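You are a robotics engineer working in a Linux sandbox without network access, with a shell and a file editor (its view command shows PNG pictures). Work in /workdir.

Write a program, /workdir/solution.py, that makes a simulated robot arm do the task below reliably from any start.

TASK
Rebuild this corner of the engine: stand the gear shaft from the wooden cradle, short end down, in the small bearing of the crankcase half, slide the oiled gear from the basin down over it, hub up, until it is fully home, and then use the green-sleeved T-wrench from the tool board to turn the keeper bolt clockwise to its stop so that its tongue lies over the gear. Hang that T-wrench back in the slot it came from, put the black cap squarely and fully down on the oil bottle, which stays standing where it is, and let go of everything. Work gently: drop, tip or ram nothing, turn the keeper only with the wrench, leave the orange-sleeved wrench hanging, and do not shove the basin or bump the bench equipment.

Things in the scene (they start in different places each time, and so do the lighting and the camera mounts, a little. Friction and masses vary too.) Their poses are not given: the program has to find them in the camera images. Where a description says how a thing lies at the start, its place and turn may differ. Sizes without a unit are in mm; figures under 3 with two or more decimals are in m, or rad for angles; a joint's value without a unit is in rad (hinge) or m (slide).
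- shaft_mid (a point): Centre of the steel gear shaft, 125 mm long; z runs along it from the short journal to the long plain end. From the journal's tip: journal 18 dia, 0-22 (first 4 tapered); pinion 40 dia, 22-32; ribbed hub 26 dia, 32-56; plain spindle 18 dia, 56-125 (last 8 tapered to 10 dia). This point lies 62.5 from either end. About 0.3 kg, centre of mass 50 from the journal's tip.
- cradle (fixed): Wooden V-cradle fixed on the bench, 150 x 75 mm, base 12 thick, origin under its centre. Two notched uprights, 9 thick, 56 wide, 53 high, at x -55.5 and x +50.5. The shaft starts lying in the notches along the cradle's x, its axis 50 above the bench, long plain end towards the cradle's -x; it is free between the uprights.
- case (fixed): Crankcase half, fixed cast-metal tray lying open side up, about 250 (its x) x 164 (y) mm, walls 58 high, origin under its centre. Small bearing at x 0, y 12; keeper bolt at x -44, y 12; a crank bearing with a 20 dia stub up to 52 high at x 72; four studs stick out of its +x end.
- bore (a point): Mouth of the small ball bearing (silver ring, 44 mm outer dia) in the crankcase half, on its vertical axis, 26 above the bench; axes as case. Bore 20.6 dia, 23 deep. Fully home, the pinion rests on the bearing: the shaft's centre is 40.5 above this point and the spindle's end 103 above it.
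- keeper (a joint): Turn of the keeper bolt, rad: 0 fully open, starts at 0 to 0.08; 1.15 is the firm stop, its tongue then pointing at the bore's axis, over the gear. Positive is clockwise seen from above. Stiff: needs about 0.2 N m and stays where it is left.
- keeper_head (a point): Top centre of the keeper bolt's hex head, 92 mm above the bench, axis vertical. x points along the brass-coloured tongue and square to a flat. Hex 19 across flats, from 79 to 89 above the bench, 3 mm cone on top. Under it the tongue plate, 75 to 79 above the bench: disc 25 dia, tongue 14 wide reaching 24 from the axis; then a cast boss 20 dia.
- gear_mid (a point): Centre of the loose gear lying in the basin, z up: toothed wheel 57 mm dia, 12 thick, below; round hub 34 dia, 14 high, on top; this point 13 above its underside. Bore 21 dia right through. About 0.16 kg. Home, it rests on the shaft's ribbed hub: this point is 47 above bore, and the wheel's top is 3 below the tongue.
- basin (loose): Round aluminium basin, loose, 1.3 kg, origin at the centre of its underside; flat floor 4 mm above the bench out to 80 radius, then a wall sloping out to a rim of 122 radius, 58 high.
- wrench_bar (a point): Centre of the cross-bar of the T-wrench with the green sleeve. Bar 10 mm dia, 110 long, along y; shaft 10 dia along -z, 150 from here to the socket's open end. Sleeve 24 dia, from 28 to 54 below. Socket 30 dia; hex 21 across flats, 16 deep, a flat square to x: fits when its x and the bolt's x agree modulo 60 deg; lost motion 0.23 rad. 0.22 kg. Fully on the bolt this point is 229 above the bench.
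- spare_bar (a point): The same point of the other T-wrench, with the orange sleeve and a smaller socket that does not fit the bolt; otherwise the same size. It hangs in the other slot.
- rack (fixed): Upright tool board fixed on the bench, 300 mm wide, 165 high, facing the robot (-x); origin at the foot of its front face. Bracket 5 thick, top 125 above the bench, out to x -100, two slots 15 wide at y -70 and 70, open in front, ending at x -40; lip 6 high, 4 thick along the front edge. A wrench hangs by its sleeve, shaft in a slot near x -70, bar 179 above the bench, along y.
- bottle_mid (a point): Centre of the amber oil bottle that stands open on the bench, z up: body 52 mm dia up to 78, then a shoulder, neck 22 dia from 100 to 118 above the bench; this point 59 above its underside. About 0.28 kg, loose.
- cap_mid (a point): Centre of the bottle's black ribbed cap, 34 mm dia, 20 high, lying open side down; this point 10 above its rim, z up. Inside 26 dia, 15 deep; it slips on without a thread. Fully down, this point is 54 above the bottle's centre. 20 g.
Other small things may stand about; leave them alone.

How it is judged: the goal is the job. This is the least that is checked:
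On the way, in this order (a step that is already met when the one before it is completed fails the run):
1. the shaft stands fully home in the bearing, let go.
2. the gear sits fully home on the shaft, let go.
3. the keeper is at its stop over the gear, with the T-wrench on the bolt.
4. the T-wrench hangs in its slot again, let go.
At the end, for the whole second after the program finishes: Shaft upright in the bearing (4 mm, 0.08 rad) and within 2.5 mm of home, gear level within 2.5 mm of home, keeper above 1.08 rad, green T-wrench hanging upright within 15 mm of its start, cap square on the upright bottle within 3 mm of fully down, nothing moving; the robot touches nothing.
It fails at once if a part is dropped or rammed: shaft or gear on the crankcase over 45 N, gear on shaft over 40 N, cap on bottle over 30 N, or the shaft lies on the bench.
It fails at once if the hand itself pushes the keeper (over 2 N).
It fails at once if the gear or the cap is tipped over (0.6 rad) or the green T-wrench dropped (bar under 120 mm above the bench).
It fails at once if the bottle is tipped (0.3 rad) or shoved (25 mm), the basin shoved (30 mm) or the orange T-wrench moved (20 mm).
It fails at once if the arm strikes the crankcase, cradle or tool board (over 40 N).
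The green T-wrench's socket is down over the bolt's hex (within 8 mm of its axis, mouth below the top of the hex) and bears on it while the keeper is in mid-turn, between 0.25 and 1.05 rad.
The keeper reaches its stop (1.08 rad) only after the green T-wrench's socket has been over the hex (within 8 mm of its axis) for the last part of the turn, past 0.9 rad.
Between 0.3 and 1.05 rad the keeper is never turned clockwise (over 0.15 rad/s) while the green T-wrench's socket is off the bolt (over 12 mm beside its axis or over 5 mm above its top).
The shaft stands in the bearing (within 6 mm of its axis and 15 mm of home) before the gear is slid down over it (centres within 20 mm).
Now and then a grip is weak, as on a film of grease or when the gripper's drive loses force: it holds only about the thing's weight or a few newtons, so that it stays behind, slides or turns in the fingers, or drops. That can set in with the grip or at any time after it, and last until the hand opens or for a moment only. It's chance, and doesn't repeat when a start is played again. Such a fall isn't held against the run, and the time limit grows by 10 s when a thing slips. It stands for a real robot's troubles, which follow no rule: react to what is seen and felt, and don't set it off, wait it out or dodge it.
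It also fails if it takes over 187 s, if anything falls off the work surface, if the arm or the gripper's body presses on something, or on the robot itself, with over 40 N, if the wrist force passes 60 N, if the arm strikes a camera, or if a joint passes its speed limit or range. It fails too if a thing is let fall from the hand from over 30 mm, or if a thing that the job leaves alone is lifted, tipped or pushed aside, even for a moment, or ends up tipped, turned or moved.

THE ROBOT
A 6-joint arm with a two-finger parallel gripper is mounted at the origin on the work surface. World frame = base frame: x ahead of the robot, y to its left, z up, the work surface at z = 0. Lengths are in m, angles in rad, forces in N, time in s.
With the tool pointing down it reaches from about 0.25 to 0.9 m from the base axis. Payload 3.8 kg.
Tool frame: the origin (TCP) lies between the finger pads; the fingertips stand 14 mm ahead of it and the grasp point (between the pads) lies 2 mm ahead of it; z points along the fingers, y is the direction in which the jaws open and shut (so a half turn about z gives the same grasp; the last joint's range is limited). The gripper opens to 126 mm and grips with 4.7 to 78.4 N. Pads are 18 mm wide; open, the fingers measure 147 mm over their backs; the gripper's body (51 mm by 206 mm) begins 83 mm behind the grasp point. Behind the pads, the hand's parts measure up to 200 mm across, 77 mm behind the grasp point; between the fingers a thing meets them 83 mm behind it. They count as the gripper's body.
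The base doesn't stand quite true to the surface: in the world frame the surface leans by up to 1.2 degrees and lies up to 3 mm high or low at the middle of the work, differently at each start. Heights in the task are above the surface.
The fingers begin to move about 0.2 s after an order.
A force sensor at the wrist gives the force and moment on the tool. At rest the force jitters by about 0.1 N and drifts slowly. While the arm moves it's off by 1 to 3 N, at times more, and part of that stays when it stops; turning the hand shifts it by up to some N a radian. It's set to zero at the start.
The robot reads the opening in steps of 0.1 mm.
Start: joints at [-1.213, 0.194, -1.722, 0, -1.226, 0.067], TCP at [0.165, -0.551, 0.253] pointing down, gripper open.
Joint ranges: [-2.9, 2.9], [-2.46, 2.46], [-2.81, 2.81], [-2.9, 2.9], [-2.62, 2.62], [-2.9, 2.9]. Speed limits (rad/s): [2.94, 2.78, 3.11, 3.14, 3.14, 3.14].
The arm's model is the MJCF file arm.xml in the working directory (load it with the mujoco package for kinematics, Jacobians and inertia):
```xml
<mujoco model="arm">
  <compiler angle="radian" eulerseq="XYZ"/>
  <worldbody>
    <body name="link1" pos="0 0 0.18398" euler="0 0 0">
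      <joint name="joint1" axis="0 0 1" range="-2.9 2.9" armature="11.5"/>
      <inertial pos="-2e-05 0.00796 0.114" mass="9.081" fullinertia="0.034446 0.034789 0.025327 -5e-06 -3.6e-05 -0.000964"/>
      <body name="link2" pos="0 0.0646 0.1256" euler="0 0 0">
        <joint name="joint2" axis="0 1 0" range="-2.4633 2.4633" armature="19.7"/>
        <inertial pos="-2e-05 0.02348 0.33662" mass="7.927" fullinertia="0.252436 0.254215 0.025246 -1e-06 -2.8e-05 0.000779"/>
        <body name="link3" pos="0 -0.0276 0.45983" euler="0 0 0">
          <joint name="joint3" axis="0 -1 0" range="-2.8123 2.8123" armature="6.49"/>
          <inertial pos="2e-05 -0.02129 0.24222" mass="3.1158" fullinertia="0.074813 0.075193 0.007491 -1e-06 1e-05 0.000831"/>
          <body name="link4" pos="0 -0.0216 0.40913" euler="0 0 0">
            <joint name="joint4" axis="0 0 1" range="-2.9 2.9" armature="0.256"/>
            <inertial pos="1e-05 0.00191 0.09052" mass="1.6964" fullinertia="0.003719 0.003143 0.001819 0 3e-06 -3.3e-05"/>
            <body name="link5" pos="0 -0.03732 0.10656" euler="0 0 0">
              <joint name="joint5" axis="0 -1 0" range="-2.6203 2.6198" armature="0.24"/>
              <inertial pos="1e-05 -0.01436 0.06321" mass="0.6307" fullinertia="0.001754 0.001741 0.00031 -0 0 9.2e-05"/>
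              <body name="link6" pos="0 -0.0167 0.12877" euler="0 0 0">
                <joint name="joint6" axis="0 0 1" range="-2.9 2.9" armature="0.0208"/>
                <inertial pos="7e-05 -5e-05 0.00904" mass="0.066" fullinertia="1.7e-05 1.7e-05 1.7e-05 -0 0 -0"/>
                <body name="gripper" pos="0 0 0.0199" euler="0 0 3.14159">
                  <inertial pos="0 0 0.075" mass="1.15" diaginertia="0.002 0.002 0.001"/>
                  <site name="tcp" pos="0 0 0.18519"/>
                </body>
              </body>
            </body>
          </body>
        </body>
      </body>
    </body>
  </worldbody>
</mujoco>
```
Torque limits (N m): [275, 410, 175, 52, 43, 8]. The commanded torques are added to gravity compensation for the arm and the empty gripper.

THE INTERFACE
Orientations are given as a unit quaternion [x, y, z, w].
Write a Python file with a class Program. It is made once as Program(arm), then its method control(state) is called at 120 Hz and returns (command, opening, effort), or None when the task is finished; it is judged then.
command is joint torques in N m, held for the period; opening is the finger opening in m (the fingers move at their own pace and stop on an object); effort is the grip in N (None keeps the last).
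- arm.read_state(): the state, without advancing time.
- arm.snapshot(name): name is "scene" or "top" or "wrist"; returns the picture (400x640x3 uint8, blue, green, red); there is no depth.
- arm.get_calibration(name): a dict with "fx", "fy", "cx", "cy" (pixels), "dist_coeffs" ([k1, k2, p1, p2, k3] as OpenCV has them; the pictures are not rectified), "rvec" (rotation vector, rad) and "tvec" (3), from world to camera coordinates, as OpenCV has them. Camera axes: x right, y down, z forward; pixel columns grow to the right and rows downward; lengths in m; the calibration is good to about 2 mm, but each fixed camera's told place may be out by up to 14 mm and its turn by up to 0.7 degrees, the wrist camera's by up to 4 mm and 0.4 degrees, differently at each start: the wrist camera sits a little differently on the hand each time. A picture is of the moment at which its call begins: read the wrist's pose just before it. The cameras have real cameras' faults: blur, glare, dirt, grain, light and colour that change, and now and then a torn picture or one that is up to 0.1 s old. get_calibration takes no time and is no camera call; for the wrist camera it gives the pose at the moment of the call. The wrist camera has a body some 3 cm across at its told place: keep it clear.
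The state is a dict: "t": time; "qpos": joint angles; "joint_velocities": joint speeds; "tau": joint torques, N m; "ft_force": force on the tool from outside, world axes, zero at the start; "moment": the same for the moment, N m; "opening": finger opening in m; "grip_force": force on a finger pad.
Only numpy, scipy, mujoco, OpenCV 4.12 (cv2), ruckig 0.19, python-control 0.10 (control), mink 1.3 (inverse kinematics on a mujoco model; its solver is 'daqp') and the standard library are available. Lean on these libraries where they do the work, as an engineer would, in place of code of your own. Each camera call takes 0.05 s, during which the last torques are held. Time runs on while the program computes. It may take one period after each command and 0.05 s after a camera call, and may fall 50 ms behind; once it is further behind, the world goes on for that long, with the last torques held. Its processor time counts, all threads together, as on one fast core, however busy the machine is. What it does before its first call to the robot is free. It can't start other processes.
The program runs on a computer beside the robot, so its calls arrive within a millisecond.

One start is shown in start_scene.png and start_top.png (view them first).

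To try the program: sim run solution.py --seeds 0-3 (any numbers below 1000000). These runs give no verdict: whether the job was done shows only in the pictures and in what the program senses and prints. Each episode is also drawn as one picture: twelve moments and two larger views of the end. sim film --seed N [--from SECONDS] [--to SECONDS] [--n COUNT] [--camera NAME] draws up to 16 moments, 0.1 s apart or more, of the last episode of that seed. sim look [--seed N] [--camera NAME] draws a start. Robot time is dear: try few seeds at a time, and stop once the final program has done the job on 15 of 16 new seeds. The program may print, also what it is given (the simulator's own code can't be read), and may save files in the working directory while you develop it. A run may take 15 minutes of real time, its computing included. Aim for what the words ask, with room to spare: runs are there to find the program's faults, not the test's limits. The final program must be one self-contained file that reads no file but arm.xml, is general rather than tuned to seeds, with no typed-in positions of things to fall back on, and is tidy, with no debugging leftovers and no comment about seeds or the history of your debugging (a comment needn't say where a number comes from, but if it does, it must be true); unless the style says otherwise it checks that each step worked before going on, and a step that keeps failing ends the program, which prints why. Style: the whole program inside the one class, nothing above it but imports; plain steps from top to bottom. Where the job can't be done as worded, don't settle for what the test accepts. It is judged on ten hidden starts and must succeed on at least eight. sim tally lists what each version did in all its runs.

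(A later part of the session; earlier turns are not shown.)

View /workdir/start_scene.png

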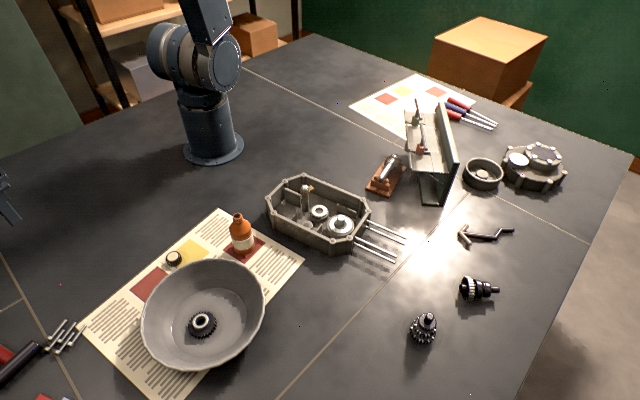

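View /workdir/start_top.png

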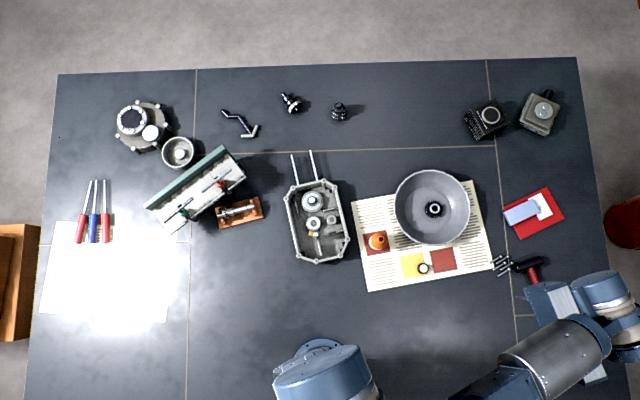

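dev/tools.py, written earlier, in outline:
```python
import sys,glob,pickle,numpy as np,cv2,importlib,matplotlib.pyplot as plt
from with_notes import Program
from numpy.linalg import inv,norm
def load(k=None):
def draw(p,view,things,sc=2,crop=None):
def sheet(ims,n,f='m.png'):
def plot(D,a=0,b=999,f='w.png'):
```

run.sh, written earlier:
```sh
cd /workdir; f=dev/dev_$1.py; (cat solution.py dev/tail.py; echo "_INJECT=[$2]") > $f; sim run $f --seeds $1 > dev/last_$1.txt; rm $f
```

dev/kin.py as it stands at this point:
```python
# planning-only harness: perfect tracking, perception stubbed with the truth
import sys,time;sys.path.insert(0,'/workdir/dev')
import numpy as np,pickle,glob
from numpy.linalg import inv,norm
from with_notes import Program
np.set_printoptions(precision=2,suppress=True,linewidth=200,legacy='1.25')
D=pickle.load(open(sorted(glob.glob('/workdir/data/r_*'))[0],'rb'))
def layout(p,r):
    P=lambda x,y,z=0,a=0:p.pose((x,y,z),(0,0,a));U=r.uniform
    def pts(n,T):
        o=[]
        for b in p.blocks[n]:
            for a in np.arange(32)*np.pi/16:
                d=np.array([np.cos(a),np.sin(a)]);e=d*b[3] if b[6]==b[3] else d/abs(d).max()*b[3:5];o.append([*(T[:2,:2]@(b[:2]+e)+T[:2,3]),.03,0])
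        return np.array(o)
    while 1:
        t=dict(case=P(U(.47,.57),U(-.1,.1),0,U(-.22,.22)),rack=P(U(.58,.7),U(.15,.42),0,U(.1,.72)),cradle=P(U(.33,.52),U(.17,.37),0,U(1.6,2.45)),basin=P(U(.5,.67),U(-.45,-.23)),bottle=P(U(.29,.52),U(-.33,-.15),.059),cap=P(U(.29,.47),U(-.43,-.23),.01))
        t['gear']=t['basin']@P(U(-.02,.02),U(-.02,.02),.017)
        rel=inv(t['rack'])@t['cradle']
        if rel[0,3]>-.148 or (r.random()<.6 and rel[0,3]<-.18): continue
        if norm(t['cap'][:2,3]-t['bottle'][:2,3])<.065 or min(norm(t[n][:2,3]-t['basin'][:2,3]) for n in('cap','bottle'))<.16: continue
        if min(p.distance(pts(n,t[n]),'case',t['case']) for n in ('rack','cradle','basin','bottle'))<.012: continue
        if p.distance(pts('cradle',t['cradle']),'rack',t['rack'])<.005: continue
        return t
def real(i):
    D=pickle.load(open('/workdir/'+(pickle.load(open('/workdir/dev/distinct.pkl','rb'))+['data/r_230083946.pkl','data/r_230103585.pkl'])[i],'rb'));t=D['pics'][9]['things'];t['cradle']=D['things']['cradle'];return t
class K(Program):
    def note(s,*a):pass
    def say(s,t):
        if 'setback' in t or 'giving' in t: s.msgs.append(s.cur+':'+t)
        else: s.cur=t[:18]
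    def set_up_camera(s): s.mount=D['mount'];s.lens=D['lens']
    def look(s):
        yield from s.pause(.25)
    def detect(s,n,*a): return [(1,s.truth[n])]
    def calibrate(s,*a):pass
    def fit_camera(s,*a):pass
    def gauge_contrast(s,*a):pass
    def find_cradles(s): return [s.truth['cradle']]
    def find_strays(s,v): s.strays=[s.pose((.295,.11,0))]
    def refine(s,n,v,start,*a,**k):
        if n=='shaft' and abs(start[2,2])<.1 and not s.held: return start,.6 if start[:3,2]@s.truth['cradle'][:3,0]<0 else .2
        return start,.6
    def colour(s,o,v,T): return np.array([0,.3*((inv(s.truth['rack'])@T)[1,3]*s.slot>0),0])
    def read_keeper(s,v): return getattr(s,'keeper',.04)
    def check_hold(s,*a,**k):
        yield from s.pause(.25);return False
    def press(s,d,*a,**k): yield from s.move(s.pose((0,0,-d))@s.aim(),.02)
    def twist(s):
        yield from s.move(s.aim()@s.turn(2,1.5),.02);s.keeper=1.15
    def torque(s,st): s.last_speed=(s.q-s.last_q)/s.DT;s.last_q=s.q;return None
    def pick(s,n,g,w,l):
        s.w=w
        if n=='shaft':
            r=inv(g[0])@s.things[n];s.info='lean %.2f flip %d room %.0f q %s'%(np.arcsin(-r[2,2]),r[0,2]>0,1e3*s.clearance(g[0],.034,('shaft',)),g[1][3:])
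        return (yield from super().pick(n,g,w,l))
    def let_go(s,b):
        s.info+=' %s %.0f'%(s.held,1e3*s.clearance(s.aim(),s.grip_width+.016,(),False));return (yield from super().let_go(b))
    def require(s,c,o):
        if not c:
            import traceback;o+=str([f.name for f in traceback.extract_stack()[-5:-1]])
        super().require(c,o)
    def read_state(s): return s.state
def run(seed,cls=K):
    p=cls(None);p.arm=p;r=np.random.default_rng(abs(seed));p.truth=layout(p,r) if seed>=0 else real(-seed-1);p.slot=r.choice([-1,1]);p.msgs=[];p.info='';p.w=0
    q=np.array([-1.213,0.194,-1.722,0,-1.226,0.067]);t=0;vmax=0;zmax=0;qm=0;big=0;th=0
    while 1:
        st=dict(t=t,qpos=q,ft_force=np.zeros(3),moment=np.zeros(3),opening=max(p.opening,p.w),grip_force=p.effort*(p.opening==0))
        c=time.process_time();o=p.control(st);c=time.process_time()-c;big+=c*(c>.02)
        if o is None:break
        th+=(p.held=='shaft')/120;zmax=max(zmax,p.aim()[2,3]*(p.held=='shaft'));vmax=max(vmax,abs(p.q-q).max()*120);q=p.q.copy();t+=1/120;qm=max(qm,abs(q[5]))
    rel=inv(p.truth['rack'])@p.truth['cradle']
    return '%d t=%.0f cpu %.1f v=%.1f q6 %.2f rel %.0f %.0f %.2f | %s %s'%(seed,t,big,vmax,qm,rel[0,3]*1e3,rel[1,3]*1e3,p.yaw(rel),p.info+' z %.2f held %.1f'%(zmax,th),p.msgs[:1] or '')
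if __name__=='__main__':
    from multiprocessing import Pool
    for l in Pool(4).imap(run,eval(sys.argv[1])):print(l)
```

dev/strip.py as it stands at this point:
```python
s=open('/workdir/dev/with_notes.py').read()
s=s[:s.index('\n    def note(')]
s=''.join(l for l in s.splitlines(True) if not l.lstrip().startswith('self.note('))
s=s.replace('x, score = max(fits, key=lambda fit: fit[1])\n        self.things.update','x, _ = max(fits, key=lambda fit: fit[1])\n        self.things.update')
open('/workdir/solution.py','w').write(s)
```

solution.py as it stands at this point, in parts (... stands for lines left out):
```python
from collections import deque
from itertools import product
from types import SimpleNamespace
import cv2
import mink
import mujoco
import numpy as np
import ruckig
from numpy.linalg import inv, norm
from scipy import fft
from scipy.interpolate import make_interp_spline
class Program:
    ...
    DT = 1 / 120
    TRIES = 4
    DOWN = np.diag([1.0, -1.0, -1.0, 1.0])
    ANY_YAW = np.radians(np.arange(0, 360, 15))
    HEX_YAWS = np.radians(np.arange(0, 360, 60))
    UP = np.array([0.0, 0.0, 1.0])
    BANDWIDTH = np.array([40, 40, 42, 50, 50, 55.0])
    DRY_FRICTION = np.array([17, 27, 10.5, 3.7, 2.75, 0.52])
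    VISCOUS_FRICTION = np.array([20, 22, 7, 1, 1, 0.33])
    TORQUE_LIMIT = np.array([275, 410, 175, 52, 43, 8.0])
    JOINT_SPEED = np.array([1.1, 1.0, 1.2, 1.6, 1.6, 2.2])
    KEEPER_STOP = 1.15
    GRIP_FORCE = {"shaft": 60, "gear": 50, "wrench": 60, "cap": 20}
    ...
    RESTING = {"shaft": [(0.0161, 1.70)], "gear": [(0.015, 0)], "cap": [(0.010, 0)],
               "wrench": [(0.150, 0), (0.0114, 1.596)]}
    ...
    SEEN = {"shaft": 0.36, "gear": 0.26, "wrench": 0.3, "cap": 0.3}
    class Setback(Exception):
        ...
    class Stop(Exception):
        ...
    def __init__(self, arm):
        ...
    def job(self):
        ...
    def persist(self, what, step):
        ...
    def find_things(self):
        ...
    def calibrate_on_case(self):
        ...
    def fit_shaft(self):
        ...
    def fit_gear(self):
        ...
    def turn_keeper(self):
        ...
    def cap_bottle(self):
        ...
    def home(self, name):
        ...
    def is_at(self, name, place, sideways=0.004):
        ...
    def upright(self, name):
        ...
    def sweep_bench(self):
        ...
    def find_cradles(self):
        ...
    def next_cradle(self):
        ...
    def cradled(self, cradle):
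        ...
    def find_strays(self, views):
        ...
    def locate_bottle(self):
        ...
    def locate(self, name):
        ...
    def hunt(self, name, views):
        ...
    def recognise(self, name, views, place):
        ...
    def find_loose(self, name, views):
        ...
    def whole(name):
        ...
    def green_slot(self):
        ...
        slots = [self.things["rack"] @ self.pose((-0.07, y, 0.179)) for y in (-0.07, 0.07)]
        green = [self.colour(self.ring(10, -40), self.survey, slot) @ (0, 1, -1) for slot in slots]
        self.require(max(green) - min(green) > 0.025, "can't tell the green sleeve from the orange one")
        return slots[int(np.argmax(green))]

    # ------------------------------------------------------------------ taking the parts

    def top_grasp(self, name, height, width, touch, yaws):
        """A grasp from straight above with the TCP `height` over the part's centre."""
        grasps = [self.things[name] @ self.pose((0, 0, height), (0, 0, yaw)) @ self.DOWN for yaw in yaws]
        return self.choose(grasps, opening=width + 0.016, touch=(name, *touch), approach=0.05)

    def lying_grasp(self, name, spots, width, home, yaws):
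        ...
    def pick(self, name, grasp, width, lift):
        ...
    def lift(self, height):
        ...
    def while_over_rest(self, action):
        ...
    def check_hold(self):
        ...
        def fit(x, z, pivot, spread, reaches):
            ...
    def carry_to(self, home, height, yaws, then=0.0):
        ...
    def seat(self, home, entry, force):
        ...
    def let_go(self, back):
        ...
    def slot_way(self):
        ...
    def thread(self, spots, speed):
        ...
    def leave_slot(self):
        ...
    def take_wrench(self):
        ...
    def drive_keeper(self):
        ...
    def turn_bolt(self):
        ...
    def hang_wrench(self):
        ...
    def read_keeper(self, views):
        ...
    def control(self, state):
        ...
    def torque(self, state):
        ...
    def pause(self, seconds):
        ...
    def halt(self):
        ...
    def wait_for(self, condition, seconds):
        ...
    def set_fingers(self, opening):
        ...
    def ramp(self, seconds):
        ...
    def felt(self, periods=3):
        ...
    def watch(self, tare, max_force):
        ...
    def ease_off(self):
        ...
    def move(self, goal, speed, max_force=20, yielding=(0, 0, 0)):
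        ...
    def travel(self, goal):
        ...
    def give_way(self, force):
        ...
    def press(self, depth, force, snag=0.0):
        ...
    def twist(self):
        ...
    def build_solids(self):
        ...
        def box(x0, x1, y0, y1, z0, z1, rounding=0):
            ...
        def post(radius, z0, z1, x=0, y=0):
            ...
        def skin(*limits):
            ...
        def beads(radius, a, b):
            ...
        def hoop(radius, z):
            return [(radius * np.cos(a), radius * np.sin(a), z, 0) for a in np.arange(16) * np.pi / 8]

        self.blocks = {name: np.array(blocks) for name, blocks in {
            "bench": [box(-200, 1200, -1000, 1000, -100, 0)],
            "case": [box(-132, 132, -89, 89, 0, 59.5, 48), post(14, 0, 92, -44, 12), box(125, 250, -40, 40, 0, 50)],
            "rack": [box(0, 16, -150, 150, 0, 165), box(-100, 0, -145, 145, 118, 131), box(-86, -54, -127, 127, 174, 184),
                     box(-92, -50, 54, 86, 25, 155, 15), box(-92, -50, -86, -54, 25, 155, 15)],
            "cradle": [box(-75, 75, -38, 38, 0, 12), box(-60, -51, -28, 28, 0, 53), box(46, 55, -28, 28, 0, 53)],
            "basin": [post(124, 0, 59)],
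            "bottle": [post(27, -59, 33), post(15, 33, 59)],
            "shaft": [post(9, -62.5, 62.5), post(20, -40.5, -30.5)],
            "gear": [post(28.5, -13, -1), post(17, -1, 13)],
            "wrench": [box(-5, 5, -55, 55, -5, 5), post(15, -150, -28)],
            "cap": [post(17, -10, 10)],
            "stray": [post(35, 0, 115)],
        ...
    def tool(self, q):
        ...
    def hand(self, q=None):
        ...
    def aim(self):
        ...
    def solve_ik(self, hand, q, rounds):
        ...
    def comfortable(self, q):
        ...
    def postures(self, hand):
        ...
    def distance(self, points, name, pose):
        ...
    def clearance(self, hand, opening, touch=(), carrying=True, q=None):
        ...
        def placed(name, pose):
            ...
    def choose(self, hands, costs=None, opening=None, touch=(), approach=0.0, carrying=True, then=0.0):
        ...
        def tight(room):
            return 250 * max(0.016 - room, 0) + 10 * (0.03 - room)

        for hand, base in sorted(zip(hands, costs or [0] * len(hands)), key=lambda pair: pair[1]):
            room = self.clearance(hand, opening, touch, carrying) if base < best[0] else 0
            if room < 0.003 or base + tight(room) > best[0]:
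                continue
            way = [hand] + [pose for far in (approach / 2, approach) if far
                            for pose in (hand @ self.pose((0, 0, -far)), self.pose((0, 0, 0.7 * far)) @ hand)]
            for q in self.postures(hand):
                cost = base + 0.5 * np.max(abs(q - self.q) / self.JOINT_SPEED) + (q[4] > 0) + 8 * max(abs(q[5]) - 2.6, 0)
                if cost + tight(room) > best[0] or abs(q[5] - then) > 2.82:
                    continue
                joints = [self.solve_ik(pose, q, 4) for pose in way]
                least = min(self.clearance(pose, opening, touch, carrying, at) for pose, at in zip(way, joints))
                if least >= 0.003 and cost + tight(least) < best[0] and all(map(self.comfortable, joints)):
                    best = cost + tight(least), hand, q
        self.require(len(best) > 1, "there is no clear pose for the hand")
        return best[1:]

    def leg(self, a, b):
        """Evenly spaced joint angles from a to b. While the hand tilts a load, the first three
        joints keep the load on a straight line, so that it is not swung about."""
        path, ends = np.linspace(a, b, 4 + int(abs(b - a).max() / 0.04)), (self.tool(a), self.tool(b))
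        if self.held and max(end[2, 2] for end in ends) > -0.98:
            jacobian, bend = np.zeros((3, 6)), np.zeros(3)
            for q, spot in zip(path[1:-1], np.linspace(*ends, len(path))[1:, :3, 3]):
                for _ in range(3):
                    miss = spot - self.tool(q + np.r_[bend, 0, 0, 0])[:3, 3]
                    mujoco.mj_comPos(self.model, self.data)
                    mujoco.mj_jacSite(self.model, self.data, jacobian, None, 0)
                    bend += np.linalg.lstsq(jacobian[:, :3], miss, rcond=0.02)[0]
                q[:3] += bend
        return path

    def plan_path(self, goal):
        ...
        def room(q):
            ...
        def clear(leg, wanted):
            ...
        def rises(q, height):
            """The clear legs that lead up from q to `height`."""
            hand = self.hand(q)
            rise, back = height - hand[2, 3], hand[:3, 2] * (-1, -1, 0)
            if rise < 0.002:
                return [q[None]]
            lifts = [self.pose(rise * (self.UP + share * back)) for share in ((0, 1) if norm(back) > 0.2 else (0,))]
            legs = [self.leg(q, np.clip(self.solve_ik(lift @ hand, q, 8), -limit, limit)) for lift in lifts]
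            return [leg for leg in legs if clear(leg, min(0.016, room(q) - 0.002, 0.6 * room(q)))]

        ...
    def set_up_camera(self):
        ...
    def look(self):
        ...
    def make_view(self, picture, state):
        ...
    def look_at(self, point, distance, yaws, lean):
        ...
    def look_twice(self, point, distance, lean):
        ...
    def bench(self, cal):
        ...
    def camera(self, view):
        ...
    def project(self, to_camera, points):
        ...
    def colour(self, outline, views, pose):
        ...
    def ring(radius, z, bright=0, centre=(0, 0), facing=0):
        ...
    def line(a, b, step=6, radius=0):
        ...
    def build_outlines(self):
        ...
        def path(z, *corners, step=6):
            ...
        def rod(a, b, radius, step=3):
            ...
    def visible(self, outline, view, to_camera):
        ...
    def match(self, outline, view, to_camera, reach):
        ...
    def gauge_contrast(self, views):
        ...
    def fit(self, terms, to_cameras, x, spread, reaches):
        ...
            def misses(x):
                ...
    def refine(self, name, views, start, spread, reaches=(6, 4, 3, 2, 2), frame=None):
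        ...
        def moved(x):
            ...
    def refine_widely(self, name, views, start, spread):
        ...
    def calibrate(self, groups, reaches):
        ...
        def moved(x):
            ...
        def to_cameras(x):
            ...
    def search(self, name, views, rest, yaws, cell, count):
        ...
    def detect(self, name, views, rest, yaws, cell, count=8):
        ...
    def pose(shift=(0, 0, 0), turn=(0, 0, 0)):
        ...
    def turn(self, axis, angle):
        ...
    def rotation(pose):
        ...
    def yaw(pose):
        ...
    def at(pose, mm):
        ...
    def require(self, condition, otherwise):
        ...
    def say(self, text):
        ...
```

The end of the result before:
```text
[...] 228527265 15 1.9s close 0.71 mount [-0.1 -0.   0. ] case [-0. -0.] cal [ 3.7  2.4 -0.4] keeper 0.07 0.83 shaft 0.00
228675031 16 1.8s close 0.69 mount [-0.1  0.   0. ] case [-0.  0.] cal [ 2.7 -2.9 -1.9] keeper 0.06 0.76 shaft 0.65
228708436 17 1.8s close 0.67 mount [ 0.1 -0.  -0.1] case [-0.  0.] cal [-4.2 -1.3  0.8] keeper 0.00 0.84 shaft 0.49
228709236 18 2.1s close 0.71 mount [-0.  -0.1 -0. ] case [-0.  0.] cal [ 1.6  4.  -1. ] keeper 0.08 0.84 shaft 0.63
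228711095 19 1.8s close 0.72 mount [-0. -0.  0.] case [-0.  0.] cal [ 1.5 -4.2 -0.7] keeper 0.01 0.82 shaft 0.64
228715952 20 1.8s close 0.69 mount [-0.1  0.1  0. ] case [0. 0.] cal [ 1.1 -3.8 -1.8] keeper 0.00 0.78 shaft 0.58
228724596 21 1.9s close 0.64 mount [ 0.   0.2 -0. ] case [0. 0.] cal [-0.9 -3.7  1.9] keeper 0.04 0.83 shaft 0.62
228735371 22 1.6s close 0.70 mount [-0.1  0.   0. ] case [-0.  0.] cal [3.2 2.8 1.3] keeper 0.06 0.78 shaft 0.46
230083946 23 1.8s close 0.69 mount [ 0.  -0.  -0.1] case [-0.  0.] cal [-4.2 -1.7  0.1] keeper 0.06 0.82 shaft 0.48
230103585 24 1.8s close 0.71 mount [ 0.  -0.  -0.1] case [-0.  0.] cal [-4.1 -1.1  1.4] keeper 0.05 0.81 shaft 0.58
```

```bash
cd /workdir && export OMP_NUM_THREADS=1 OPENBLAS_NUM_THREADS=1; python - <<'E'
s=open('dev/kin.py').read()
s=s.replace("        t['gear']=","        a=U(2,4.3);t['cap']=t['basin']@P(.146*np.cos(a),.146*np.sin(a),.01) if r.random()<.6 else t['cap']\n        t['gear']=").replace("for n in('cap','bottle'))<.16","for n in('cap','bottle'))<.145").replace("for n in ('rack','cradle','basin','bottle'))<.012","for n in ('rack','cradle','basin','bottle','cap'))<.012")
open('dev/kin.py','w').write(s)
E
python dev/kin.py "range(100,132)" | cut -c1-260 | awk '{print $1,$2,$0~/\[.*setback/ ? $0 : $(NF-6)" "$(NF-5)" "$(NF-4)" "$(NF-3)" "$(NF-2)" "$(NF-1)" "$NF}'
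(bash dev/run.sh 204 "" & bash dev/run.sh 207 "" & wait); for s in 204 207; do grep -v "detect\|cal \[\|green\|False)" dev/last_$s.txt; done; sim tally | tail -2
```

```text
100 t=105 0 cap 20 z 0.15 held 7.2
101 t=95 101 t=95 cpu 6.7 v=2.2 q6 2.59 rel -215 81 0.94 | lean 0.70 flip 0 room 16 q [ 0.93 -0.93 -2.2 ] shaft 24 gear 30 wrench 0 z 0.16 held 7.2 ['cap the bottle:setback: there is no clear path for the arm']
102 t=104 0 cap 20 z 0.19 held 8.4
103 t=109 0 cap 20 z 0.18 held 9.8
104 t=105 0 cap 20 z 0.15 held 7.4
105 t=102 0 cap 20 z 0.18 held 7.7
106 t=105 0 cap 20 z 0.16 held 7.2
107 t=107 0 cap 20 z 0.19 held 8.4
108 t=112 0 cap 20 z 0.32 held 13.2
109 t=106 0 cap 20 z 0.18 held 8.3
110 t=110 0 cap 20 z 0.24 held 10.5
111 t=95 111 t=95 cpu 8.0 v=2.2 q6 2.26 rel -329 -2 1.12 | lean 0.55 flip 0 room 19 q [ 0.55 -1.2  -1.91] shaft 19 gear 30 wrench 0 z 0.18 held 7.7 ['cap the bottle:setback: there is no clear path for the arm']
112 t=102 0 cap 20 z 0.16 held 7.3
113 t=104 0 cap 20 z 0.18 held 7.8
114 t=106 0 cap 20 z 0.16 held 7.7
115 t=110 0 cap 20 z 0.16 held 7.4
116 t=99 116 t=99 cpu 9.1 v=2.2 q6 2.52 rel -211 32 1.66 | lean 0.40 flip 0 room 16 q [ 0.72 -0.56 -2.  ] shaft 15 gear 30 wrench 0 z 0.18 held 8.2 ['cap the bottle:setback: there is no clear path for the arm']
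117 t=105 0 cap 20 z 0.15 held 7.5
118 t=109 0 cap 20 z 0.15 held 8.8
119 t=105 0 cap 20 z 0.18 held 8.1
120 t=104 0 cap 20 z 0.18 held 8.2
121 t=103 0 cap 20 z 0.16 held 7.4
122 t=96 122 t=96 cpu 9.0 v=2.2 q6 2.55 rel -202 -6 2.16 | lean 0.28 flip 0 room 18 q [ 0.59 -0.74 -2.55] shaft 17 gear 30 wrench 0 z 0.15 held 7.7 ['cap the bottle:setback: there is no clear path for the arm']
123 t=103 0 cap 20 z 0.18 held 7.9
124 t=106 0 cap 20 z 0.21 held 8.5
125 t=106 0 cap 20 z 0.19 held 8.4
126 t=103 0 cap 20 z 0.18 held 8.2
127 t=104 0 cap 20 z 0.16 held 7.1
128 t=104 0 cap 20 z 0.16 held 7.4
129 t=105 0 cap 20 z 0.18 held 8.1
130 t=23 130 t=23 cpu 14.4 v=2.2 q6 2.29 rel -204 124 1.73 |  z 0.00 held 0.0 ["stand the shaft in:setback: there is no clear pose for the hand['persist', 'fit_shaft', 'lying_grasp', 'choose']"]
131 t=110 0 cap 20 z 0.19 held 8.5
seed 204: ran (117.81 s, 7.39 s of it while the program computed)
  peaks (forces smoothed over 0.04 s; joint_speed as a share of its limit): {'wrist_N': 5.71, 'joint_speed': 0.7}
  printed:
       0.0 s  find the things
       5.9 s  calibrate on the crankcase
      17.3 s      close [0. 0. 0.] [0.0, 0.0, 0.0] 0.709
      17.3 s      keeper [-0.   0.2  0. ] [0.0, 0.0, 1.14] (0.834 0.010)
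      17.3 s      stray [300.5 106.1   0. ] [0.0, 0.0, 0.0] (128 348)
      17.3 s  stand the shaft in the bearing
      21.3 s      shaft [-0.  -0.1 -0.9] [-0.001, 0.0, 0.0] 0.554
      27.1 s      grip [19.7  0.  12.1] [-2.646, -0.265, 1.482] (0.017 60.000)
      35.9 s      seat [ 0.1 -0.1  0.4] [-0.0, 0.0, 0.0] [ 0. -0.  0.]
      40.7 s      shaft [0.4 0.1 0.2] [0.0, 0.0, 0.0] 0.549
      40.7 s  slide the gear home
      43.2 s      gear [ 0.1 -0.2  0.5] [0.0, 0.0, 0.0] 0.705
      46.2 s      grip [ 0.1  0.  15.6] [-3.141, -0.001, 0.0] (0.033 50.000)
      56.0 s      seat [ 0.  -0.2  0.5] [-0.0, 0.0, -0.0] [-0.  0.  0.]
      60.7 s      gear [-0.4  0.2 -0.3] [0.0, 0.0, 0.0] 0.451
      60.7 s  turn the keeper and hang up the wrench
      63.9 s      wrench [ 0.1 -0.4 -0.1] [0.0, 0.0, 0.045] 0.657
      67.5 s      grip [-0.2  0.  -5.9] [-2.22, 2.222, -0.001] (0.009 60.001)
      77.2 s      seat [-0.2 -0.2 -0. ] [-0.001, 0.001, -0.0] [-0.  0.  0.]
      81.4 s      twist [0. 0. 0.] [0.0, 0.0, 0.0] (1.522 0.289 1.243 0.216 0.271)
      91.2 s      hung [ 0. -0. -0.] [-0.0, -0.0, 0.0] 0
      93.0 s      wrench [ 0.3  0.1 -0.4] [0.0, 0.0, -0.001] 0.732
      96.0 s      keeper [ 0.2 -0.   0. ] [0.0, 0.0, -0.003] (0.910 1.153)
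      96.0 s  cap the bottle
      98.5 s      bottle [ 0.4  0.4 -0.5] [0.0, 0.0, 0.0] 0.583
     100.9 s      cap [-0.1  0.1  0.1] [0.0, 0.0, 0.0] 0.754
     104.9 s      grip [-0.   0.   8.1] [-3.034, 0.814, 0.0] (0.034 20.000)
     111.8 s      seat [-0.  -0.2  0.6] [-0.0, 0.0, -0.523] [-0.  0.  0.]
     116.0 s      cap [-0.  -0.1 -0. ] [0.0, 0.0, 0.0] 0.673
     116.5 s  finished
    saved /workdir/data/r_232437823.pkl
seed 204 drawn, picture: /workdir/pics/film_78_204.png
1 run
seed 207: ran (117.83 s, 5.93 s of it while the program computed)
  peaks (forces smoothed over 0.04 s; joint_speed as a share of its limit): {'wrist_N': 6.44, 'joint_speed': 0.7}
  printed:
       0.0 s  find the things
       5.9 s  calibrate on the crankcase
      16.2 s      close [0. 0. 0.] [0.0, 0.0, 0.0] 0.709
      16.2 s      keeper [0.1 0.2 0. ] [0.0, 0.0, 1.088] (0.811 0.062)
      16.2 s      stray [ 705.4 -101.4    0. ] [0.0, 0.0, 0.0] (138 545)
      16.2 s  stand the shaft in the bearing
      19.6 s      shaft [-0.   0.  -2.3] [0.001, 0.0, 0.0] 0.605
      24.9 s      grip [19.6  0.  18.6] [-2.619, -0.329, 1.466] (0.017 60.000)
      33.6 s      seat [0.  0.1 0.2] [-0.001, 0.0, -0.263] [ 0. -0.  0.]
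      39.2 s      shaft [0.2 0.1 0.4] [0.0, 0.0, 0.0] 0.546
      39.2 s  slide the gear home
      43.1 s      gear [-0.4  0.3  0.7] [0.0, 0.0, 0.0] 0.631
      46.1 s      grip [ 0.1  0.  15.6] [2.721, -1.57, 0.0] (0.033 50.000)
      55.9 s      seat [ 0.1 -0.2  0.6] [-0.001, 0.0, 1.046] [ 0. -0.  0.]
      60.7 s      gear [ 0.2 -0.7  0. ] [0.0, 0.0, 0.0] 0.387
      60.7 s  turn the keeper and hang up the wrench
      63.2 s      wrench [ 0.3 -0.5  0.4] [0.0, 0.0, -0.085] 0.686
      66.8 s      grip [ 0.   0.  -5.9] [-2.222, -2.22, -0.0] (0.009 60.000)
      76.3 s      seat [ 0.  -0.   0.6] [0.0, -0.0, -1.047] [0. 0. 0.]
      80.3 s      twist [0. 0. 0.] [0.0, 0.0, 0.0] (1.458 0.298 1.221 0.216 0.270)
      90.0 s      hung [ 0.  -0.1 -0. ] [-0.0, 0.0, 0.0] 0
      91.8 s      wrench [ 0.1  0.2 -0.3] [0.0, 0.0, 0.002] 0.682
      95.0 s      keeper [ 0.3 -0.   0. ] [0.0, 0.0, -0.011] (0.844 1.161)
      95.0 s  cap the bottle
      97.9 s      bottle [ 0.   0.  -0.5] [0.0, 0.0, 0.0] 0.561
     100.8 s      cap [0.2 0.  0.3] [0.0, 0.0, 0.0] 0.601
     104.2 s      grip [0.1 0.  8. ] [0.813, -3.034, -0.0] (0.033 20.000)
     111.0 s      seat [0.  0.  0.7] [-0.0, -0.0, -0.261] [0. 0. 0.]
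     116.1 s      cap [0.  0.  0.1] [0.0, 0.0, 0.0] 0.671
     116.5 s  finished
    saved /workdir/data/r_232433915.pkl
seed 207 drawn, picture: /workdir/pics/film_77_207.png
1 run
version 29, dev/dev_one.py: 1 runs, on seeds 207; peak wrist force 27 N, highest fall 0 mm, largest shift of a thing to be left alone 0 mm
version 30, dev/dev_204.py: 2 runs, on seeds 204,207; peak wrist force 6 N, highest fall 0 mm, largest shift of a thing to be left alone 0 mm
```

```bash
cd /workdir && export OMP_NUM_THREADS=1 OPENBLAS_NUM_THREADS=1; cat > dev/t21.py <<'E'
import sys;sys.path.insert(0,'dev')
from kin import *
class K2(K):
    def plan_path(s,goal):
        try: return super().plan_path(goal)
        except s.Setback:
            if not s.msgs:
                op=max(s.opening,s.state['opening']);print('held',s.held,op,{k:s.things[k][:2,3] for k in('cap','bottle','basin')})
                for q in (s.q,goal):
                    h=s.hand(q);leg=s.leg(q,s.solve_ik(s.pose((0,0,.13))@h,q,8));print(h[:3,3],q,[round(1e3*s.clearance(s.hand(x),op,q=x),1) for x in leg],[round(1e3*s.clearance(s.pose((0,0,z))@h,op),1) for z in np.arange(0,.13,.02)])
            raise
    def lying_grasp(s,*a):
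        try: return super().lying_grasp(*a)
        except s.Setback:
            if not s.msgs: print({k:(v[:2,3],round(s.yaw(v),2)) for k,v in s.things.items()})
            raise
from multiprocessing import Pool
def f(i): return run(i,K2)[:4]
print(Pool(4).map(f,[101,111,116,122,130]))
E
python dev/t21.py
```

```text
held cap 0.034 {'cap': array([ 0.38, -0.33]), 'bottle': array([ 0.32, -0.22]), 'basin': array([ 0.52, -0.38])}
[ 0.38 -0.33  0.04] [-0.64  0.32 -2.05 -0.   -0.77 -0.12] [10.1, 7.0, 4.7, 17.3, 30.0, 30.0, 30.0, 30.0, 30.0, 30.0] [10.1, 10.1, 15.7, 30.0, 30.0, 30.0, 30.0]
[ 0.32 -0.22  0.15] [-0.49 -0.11 -2.25  0.   -1.   -0.23] [30.0, 30.0, 30.0, 30.0, 30.0, 30.0, 30.0, 30.0, 30.0, 30.0, 30.0] [30.0, 30.0, 30.0, 30.0, 30.0, 30.0, 30.0]
held cap 0.034 {'cap': array([ 0.47, -0.16]), 'bottle': array([ 0.33, -0.19]), 'basin': array([ 0.58, -0.26])}
[ 0.47 -0.16  0.04] [-0.25  0.3  -2.08 -0.   -0.76  0.54] [10.0, 7.1, 4.8, 17.3, 30.0, 30.0, 30.0, 30.0, 30.0, 30.0] [10.0, 10.0, 15.7, 30.0, 30.0, 30.0, 30.0]
[ 0.33 -0.19  0.15] [-0.43 -0.11 -2.26  0.   -1.    0.36] [30.0, 30.0, 30.0, 30.0, 30.0, 30.0, 30.0, 30.0, 30.0, 30.0, 30.0] [30.0, 30.0, 30.0, 30.0, 30.0, 30.0, 30.0]
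held cap 0.034 {'cap': array([ 0.49, -0.25]), 'bottle': array([ 0.31, -0.23]), 'basin': array([ 0.63, -0.29])}
[ 0.49 -0.25  0.04] [-0.4   0.4  -1.93 -0.   -0.81 -0.14] [10.2, 7.2, 4.9, 17.6, 30.0, 30.0, 30.0, 30.0, 30.0, 30.0] [10.2, 10.2, 15.7, 30.0, 30.0, 30.0, 30.0]
[ 0.31 -0.23  0.15] [-0.54 -0.11 -2.25  0.   -1.   -0.28] [30.0, 30.0, 30.0, 30.0, 30.0, 30.0, 30.0, 30.0, 30.0, 30.0, 30.0] [30.0, 30.0, 30.0, 30.0, 30.0, 30.0, 30.0]
['101 ', '111 ', '116 ', '122 ', '130 ']
```

```bash
cd /workdir && export OMP_NUM_THREADS=1 OPENBLAS_NUM_THREADS=1; python - <<'E'
s=open('dev/with_notes.py').read()
def rep(a,b):
    global s
    assert s.count(a)==1,(s.count(a),a); s=s.replace(a,b)
rep('''    def leg(self, a, b):
        """Evenly spaced joint angles from a to b. While the hand tilts a load, the first three
        joints keep the load on a straight line, so that it is not swung about."""
''','''    def leg(self, a, b, straight=False):
        """Evenly spaced joint angles from a to b. The first three joints keep the TCP on a straight
        line if asked to, and also while the hand tilts a load, so that it is not swung about."""
''')
rep("if self.held and max(end[2, 2] for end in ends) > -0.98:","if straight or (self.held and max(end[2, 2] for end in ends) > -0.98):")
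rep('''            legs = [self.leg(q, np.clip(self.solve_ik(lift @ hand, q, 8), -limit, limit)) for lift in lifts]
''','''            tops = [np.clip(self.solve_ik(lift @ hand, q, 8), -limit, limit) for lift in lifts]
            legs = [self.leg(q, top, straight=room(q) < 0.02) for top in tops]
''')
open('dev/with_notes.py','w').write(s)
E
cat > dev/t21.py <<'E'
import sys;sys.path.insert(0,'dev')
from kin import *
class K2(K):
    def choose(s,hands,costs=None,opening=None,touch=(),**k):
        try: return super().choose(hands,costs,opening,touch,**k)
        except s.Setback:
            if not s.msgs:
                print({k:(v[:2,3].round(3).tolist(),round(s.yaw(v),2)) for k,v in s.things.items()},len(hands))
                R=sorted(((s.clearance(h,opening,touch),i) for i,h in enumerate(hands)),reverse=True)[:8]
                for r,i in R: print(round(r*1e3,1),hands[i][:3,2],costs[i],[(q,round(1e3*s.clearance(hands[i],opening,touch,q=q),1),round(1e3*s.clearance(hands[i]@s.pose((0,0,-.05)),opening,touch),1),round(1e3*s.clearance(s.pose((0,0,.035))@hands[i],opening,touch),1)) for q in s.postures(hands[i])])
            raise
print(run(130,K2))
E
python dev/t21.py & python dev/kin.py "[101,111,116,122]+list(range(132,180))" > dev/k1.txt; wait; grep -c . dev/k1.txt; grep setback dev/k1.txt | cut -c1-260; awk '{print $2}' dev/k1.txt | sort | uniq -c | tr '\n' ' '
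```

```text
{'bench': ([0.0, 0.0], 0.0), 'case': ([0.503, -0.036], 0.06), 'rack': ([0.592, 0.283], 0.68), 'basin': ([0.559, -0.424], 0.0), 'gear': ([0.552, -0.416], 0.0), 'bottle': ([0.38, -0.257], 0.0), 'cap': ([0.456, -0.527], 0.0), 'cradle': ([0.355, 0.251], 2.4), 'shaft': ([0.355, 0.251], 2.4), 'wrench': ([0.493, 0.294], 0.68)} 693
0.2 [-0.14  0.26 -0.96] 2.899625136235664 [(array([ 0.44,  0.22, -2.16,  0.41, -0.82, -2.27]), 0.2, 16.9, 10.6), (array([ 0.21,  0.21, -2.25, -2.74,  0.8 ,  0.64]), 0.2, 16.9, 10.6)]
0.1 [-0.14  0.26 -0.96] 6.7928916436463265 [(array([ 0.42,  0.22, -2.15,  0.4 , -0.84,  0.86]), 0.1, 16.0, 13.3), (array([ 0.19,  0.21, -2.24, -2.75,  0.82, -2.51]), 0.1, 16.0, 13.3)]
0.1 [-0.14  0.26 -0.96] 1.7499999999999993 [(array([ 0.42,  0.22, -2.15,  0.4 , -0.84, -2.28]), 0.1, 16.0, 13.3), (array([ 0.19,  0.21, -2.24, -2.75,  0.82,  0.63]), 0.1, 16.0, 13.3)]
0.0 [-0.17  0.22 -0.96] 6.742891643646326 [(array([ 0.43,  0.24, -2.12,  0.36, -0.88,  0.92]), 0.0, 9.7, 7.1), (array([ 0.21,  0.23, -2.2 , -2.8 ,  0.86, -2.44]), 0.0, 9.7, 7.1)]
0.0 [-0.17  0.22 -0.96] 1.6999999999999993 [(array([ 0.43,  0.24, -2.12,  0.36, -0.88, -2.22]), 0.0, 9.7, 7.1), (array([ 0.21,  0.23, -2.2 , -2.8 ,  0.86,  0.7 ]), 0.0, 9.7, 7.1)]
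0.0 [-0.17  0.22 -0.96] 2.4664707599483173 [(array([ 0.44,  0.25, -2.12,  0.37, -0.87, -2.23]), 0.0, 9.7, 3.4), (array([ 0.22,  0.24, -2.21, -2.8 ,  0.85,  0.7 ]), 0.0, 9.7, 3.4)]
0.0 [-0.14  0.26 -0.96] 2.5164707599483176 [(array([ 0.42,  0.23, -2.15,  0.41, -0.83, -2.29]), 0.0, 15.7, 8.5), (array([ 0.2 ,  0.22, -2.24, -2.75,  0.81,  0.62]), 0.0, 15.7, 8.5)]
0.0 [-0.2   0.19 -0.96] 1.6500000000000006 [(array([ 0.46,  0.26, -2.1 ,  0.33, -0.92, -2.16]), 0.0, 4.4, 2.7)]
130 t=23 cpu 16.0 v=2.2 q6 2.29 rel -204 124 1.73 |  z 0.00 held 0.0 ["stand the shaft in:setback: there is no clear pose for the hand['fit_shaft', 'lying_grasp', 'choose', 'choose']"]
52
144 t=110 cpu 8.8 v=2.2 q6 2.60 rel -169 -13 1.46 | lean 0.40 flip 0 room 15 q [ 0.91 -0.61 -2.6 ] shaft 20 gear 30 wrench 0 z 0.16 held 7.5 ["cap the bottle:setback: there is no clear pose for the hand['persist', 'cap_bottle', 'top_grasp', 'choose']"]
173 t=23 cpu 14.7 v=2.2 q6 2.12 rel -152 52 1.86 |  z 0.00 held 0.0 ["stand the shaft in:setback: there is no clear pose for the hand['persist', 'fit_shaft', 'lying_grasp', 'choose']"]
      1 t=102       3 t=103      11 t=104       9 t=105       9 t=106       8 t=107       5 t=108       1 t=109       2 t=110       1 t=111       1 t=113       1 t=23
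```

```bash
cd /workdir && export OMP_NUM_THREADS=1 OPENBLAS_NUM_THREADS=1; cat > dev/t22.py <<'E'
import sys;sys.path.insert(0,'dev')
from tools import *
p,D,V=load('232437823');p.gauge_contrast(V[:5]);p.outlines['f']=p.ring(20,0)
best=[]
for z in np.arange(.03,.12,.005):
  for r in (16,18,20,22,24):
    p.outlines['f']=p.ring(r,0,1)
    T,s=p.refine('f',[V[i] for i in (2,3,5,6,7,8,9)],p.pose((.3,.106,z)),(8,8,2,0,0,0));best.append((round(s,2),r,T[:3,3]))
for b in sorted(best,key=lambda b:-b[0])[:4]:print(b)
E
python dev/t22.py; sed -i 's/^print(run(130,K2))/class K3(K2):\n    def find_strays(s,v): s.strays=[]\nprint(run(eval(sys.argv[1]),eval(sys.argv[2])))/' dev/t21.py; for a in "130 K3" "173 K3" "144 K2"; do python dev/t21.py $a | cut -c1-330 | head -4 > "dev/o_${a// /_}" & done; wait; cat dev/o_1*; rm dev/o_1*
```

```text
(0.88, 22, array([0.303, 0.107, 0.08 ]))
(0.81, 22, array([0.302, 0.108, 0.079]))
(0.8, 22, array([0.303, 0.107, 0.081]))
(0.66, 20, array([0.304, 0.107, 0.08 ]))
130 t=104 cpu 6.8 v=2.2 q6 2.55 rel -204 124 1.73 | lean 0.28 flip 0 room 19 q [ 0.56 -0.73 -2.48] shaft 14 gear 30 wrench 0 cap 20 z 0.15 held 7.5 
{'bench': ([0.0, 0.0], 0.0), 'case': ([0.504, -0.095], -0.13), 'rack': ([0.616, 0.365], 0.54), 'basin': ([0.569, -0.352], 0.0), 'gear': ([0.506, -0.083], -0.13), 'bottle': ([0.408, -0.243], 0.0), 'cap': ([0.423, -0.357], 0.0), 'cradle': ([0.478, 0.266], 2.0), 'shaft': ([0.506, -0.083], -0.13), 'wrench': ([0.52, 0.389], 0.54)} 24
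{'bench': ([0.0, 0.0], 0.0), 'case': ([0.477, 0.001], -0.1), 'rack': ([0.639, 0.241], 0.49), 'basin': ([0.661, -0.246], 0.0), 'gear': ([0.644, -0.246], 0.0), 'bottle': ([0.497, -0.17], 0.0), 'cap': ([0.31, -0.342], 0.0), 'cradle': ([0.481, 0.215], 2.36), 'shaft': ([0.481, 0.215], 2.36), 'wrench': ([0.544, 0.27], 0.49)} 924
1.9 [ 0.13  0.52 -0.84] 6.991070229413476 [(array([ 0.1 ,  0.3 , -2.12,  0.87, -0.72,  0.15]), 1.9, 23.3, 8.1)]
0.2 [ 0.13  0.52 -0.84] 6.63392780229906 [(array([ 0.09,  0.31, -2.1 ,  0.86, -0.73,  0.14]), 0.2, 22.2, 7.1)]
0.0 [-0.03  0.36 -0.93] 6.38392780229906 [(array([ 0.21,  0.35, -1.99,  0.51, -0.83,  0.6 ]), 0.0, 0.6, 0.0), (array([ 0.03,  0.34, -2.1 , -2.61,  0.8 , -2.76]), 0.0, 0.6, 0.0)]
Traceback (most recent call last):
  File "/workdir/dev/t21.py", line 5, in choose
    try: return super().choose(hands,costs,opening,touch,**k)
                ~~~~~~~~~~~~~~^^^^^^^^^^^^^^^^^^^^^^^^^^^^^^^
  File "/workdir/dev/with_notes.py", line 932, in choose
    self.require(len(best) > 1, "there is no clear pose for the hand")
    ~~~~~~~~~~~~^^^^^^^^^^^^^^^^^^^^^^^^^^^^^^^^^^^^^^^^^^^^^^^^^^^^^^
  File "/workdir/dev/kin.py", line 63, in require
    super().require(c,o)
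    ~~~~~~~~~~~~~~~^^^^^
  File "/workdir/dev/with_notes.py", line 1325, in require
    raise self.Setback(otherwise)
with_notes.Program.Setback: there is no clear pose for the hand['cap_bottle', 'top_grasp', 'choose', 'choose']

During handling of the above exception, another exception occurred:

Traceback (most recent call last):
  File "/workdir/dev/t21.py", line 14, in <module>
    print(run(eval(sys.argv[1]),eval(sys.argv[2])))
          ~~~^^^^^^^^^^^^^^^^^^^^^^^^^^^^^^^^^^^^^
  File "/workdir/dev/kin.py", line 70, in run
    c=time.process_time();o=p.control(st);c=time.process_time()-c;big+=c*(c>.02)
                            ~~~~~~~~~^^^^
  File "/workdir/dev/with_notes.py", line 616, in control
    resting = next(self.steps)
  File "/workdir/dev/with_notes.py", line 88, in job
    yield from self.persist("cap the bottle", self.cap_bottle)
  File "/workdir/dev/with_notes.py", line 97, in persist
    return (yield from step())
            ^^^^^^^^^^^^^^^^^
  File "/workdir/dev/with_notes.py", line 186, in cap_bottle
    grasp = self.top_grasp("cap", 0.008, 0.034, (), self.ANY_YAW)
  File "/workdir/dev/with_notes.py", line 396, in top_grasp
    return self.choose(grasps, costs, width + 0.016, (name, *touch), approach=0.05)
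           ~~~~~~~~~~~^^^^^^^^^^^^^^^^^^^^^^^^^^^^^^^^^^^^^^^^^^^^^^^^^^^^^^^^^^^^^
  File "/workdir/dev/t21.py", line 10, in choose
    for r,i in R: print(round(r*1e3,1),hands[i][:3,2],costs[i],[(q,round(1e3*s.clearance(hands[i],opening,touch,q=q),1),round(1e3*s.clearance(hands[i]@s.pose((0,0,-.05)),opening,touch),1),round(1e3*s.clearance(s.pose((0,0,.035))@hands[i],opening,touch),1)) for q in s.postures(hands[i])])
                                                      ~~~~~^^^
TypeError: 'NoneType' object is not subscriptable
```

```bash
cd /workdir && export OMP_NUM_THREADS=1 OPENBLAS_NUM_THREADS=1; python - <<'E'
s=open('dev/with_notes.py').read()
def rep(a,b):
    global s
    assert s.count(a)==1,(s.count(a),a); s=s.replace(a,b)
rep('"stray": [post(35, 0, 115)]','"stray": [post(32, 0, 95)]')
rep('if room < 0.003 or','if room < 0.0015 or');rep('if least >= 0.003 and','if least >= 0.0015 and')
a=s.index('    def top_grasp(');b=s.index('    def lying_grasp(')
s=s[:a]+'''    def top_grasp(self, name, height, width, touch, yaws, leans=(0,)):
        """A grasp from above with the TCP `height` over the part's centre, leant only if it must be.
        Inside the basin the jaws should open along its wall, not towards it."""
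        outwards = (self.things[name] - self.things["basin"])[:2, 3]
        in_basin = norm(outwards) < 0.11
        grasps, costs = [], []
        for yaw, lean in product(yaws, leans):
            over = self.pose((0, 0, height + 0.008 * abs(lean)), (0, 0, yaw))
            grasps.append(self.things[name] @ over @ self.DOWN @ self.turn(1, lean))
            costs.append(8 * abs(lean) + 30 * in_basin * abs(grasps[-1][:2, 1] @ outwards))
        touch = (name, *touch, "basin") if in_basin else (name, *touch)
        return self.choose(grasps, costs, width + 0.016, touch, approach=0.05)

'''+s[b:]
rep('0.034, (), self.ANY_YAW)','0.034, (), self.ANY_YAW, (0, 0.35, -0.35))')
open('dev/with_notes.py','w').write(s)
E
python dev/kin.py "[130,144,173,101]+list(range(180,204))" > dev/k1.txt; grep -c . dev/k1.txt; grep setback dev/k1.txt | cut -c1-260; head -4 dev/k1.txt; python dev/strip.py; python -m pyflakes solution.py; grep -c "note" solution.py; grep -n "note" solution.py
(for r in 300-301 302-303 304-305 306-307; do sim run solution.py --seeds $r > final/$r.txt & done; wait); cat final/30[0-7]-*.txt | grep -v " s  \(find\|calib\|stand\|slide\|turn\|cap the\)\|printed\|drawn"; sim tally | tail -1
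```

```text
28
173 t=23 cpu 16.8 v=2.2 q6 2.12 rel -152 52 1.86 |  z 0.00 held 0.0 ["stand the shaft in:setback: there is no clear pose for the hand['persist', 'fit_shaft', 'lying_grasp', 'choose']"]
183 t=110 cpu 7.6 v=2.2 q6 2.59 rel -354 5 1.80 | lean 0.70 flip 0 room 16 q [ 0.78 -1.07 -2.38] shaft 24 gear 30 wrench 0 z 0.19 held 8.3 ["cap the bottle:setback: there is no clear pose for the hand['persist', 'cap_bottle', 'top_grasp', 'choose']"]
202 t=110 cpu 7.8 v=2.2 q6 2.55 rel -306 146 1.80 | lean 0.70 flip 0 room 17 q [ 0.65 -1.21 -2.26] shaft 19 gear 30 wrench 0 z 0.18 held 8.2 ["cap the bottle:setback: there is no clear pose for the hand['persist', 'cap_bottle', 'top_grasp', 'choose']"]
130 t=103 cpu 6.2 v=2.2 q6 2.57 rel -204 124 1.73 | lean 0.28 flip 0 room 7 q [ 0.45 -0.8  -2.33] shaft 17 gear 30 wrench 0 cap 20 z 0.15 held 7.5 
144 t=106 cpu 7.1 v=2.2 q6 2.60 rel -169 -13 1.46 | lean 0.40 flip 0 room 15 q [ 0.91 -0.61 -2.6 ] shaft 20 gear 30 wrench 0 cap 21 z 0.16 held 7.5 
173 t=23 cpu 16.8 v=2.2 q6 2.12 rel -152 52 1.86 |  z 0.00 held 0.0 ["stand the shaft in:setback: there is no clear pose for the hand['persist', 'fit_shaft', 'lying_grasp', 'choose']"]
101 t=105 cpu 5.5 v=2.2 q6 2.59 rel -215 81 0.94 | lean 0.70 flip 0 room 16 q [ 0.93 -0.93 -2.2 ] shaft 24 gear 30 wrench 0 cap 20 z 0.16 held 7.2 
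1
328:        """Whether the views show the part at about `place`; if so, its exact pose is noted."""
seed 300: ran (146.74 s, 7.8 s of it while the program computed)
  peaks (forces smoothed over 0.04 s; joint_speed as a share of its limit): {'wrist_N': 6.05, 'joint_speed': 0.7}
      53.8 s  setback: the grip on the gear is weak
      65.0 s  setback: the grip on the gear is weak
     145.4 s  finished
seed 301: ran (120.77 s, 5.7 s of it while the program computed)
  peaks (forces smoothed over 0.04 s; joint_speed as a share of its limit): {'wrist_N': 5.93, 'joint_speed': 0.7}
     119.5 s  finished
2 run
seed 302: ran (123.23 s, 7.12 s of it while the program computed)
  peaks (forces smoothed over 0.04 s; joint_speed as a share of its limit): {'wrist_N': 5.35, 'joint_speed': 0.7}
     121.9 s  finished
seed 303: ran (120.97 s, 6.57 s of it while the program computed)
  peaks (forces smoothed over 0.04 s; joint_speed as a share of its limit): {'wrist_N': 6.81, 'joint_speed': 0.7}
     119.7 s  finished
2 run
seed 304: ran (122.8 s, 5.58 s of it while the program computed)
  peaks (forces smoothed over 0.04 s; joint_speed as a share of its limit): {'wrist_N': 9.84, 'joint_speed': 0.7}
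     121.5 s  finished
seed 305: ran (120.66 s, 7.3 s of it while the program computed)
  peaks (forces smoothed over 0.04 s; joint_speed as a share of its limit): {'wrist_N': 6.9, 'joint_speed': 0.7}
     119.4 s  finished
2 run
seed 306: ran (121.37 s, 7.56 s of it while the program computed)
  peaks (forces smoothed over 0.04 s; joint_speed as a share of its limit): {'wrist_N': 10.01, 'joint_speed': 0.7}
      76.4 s  the wrench has moved in the fingers
     120.1 s  finished
seed 307: ran (121.99 s, 7.52 s of it while the program computed)
  peaks (forces smoothed over 0.04 s; joint_speed as a share of its limit): {'wrist_N': 5.04, 'joint_speed': 0.7}
     120.7 s  finished
2 run
version 31, solution.py as it stands: 8 runs, on seeds 300-307; peak wrist force 10 N, highest fall 0 mm, largest shift of a thing to be left alone 2 mm
```

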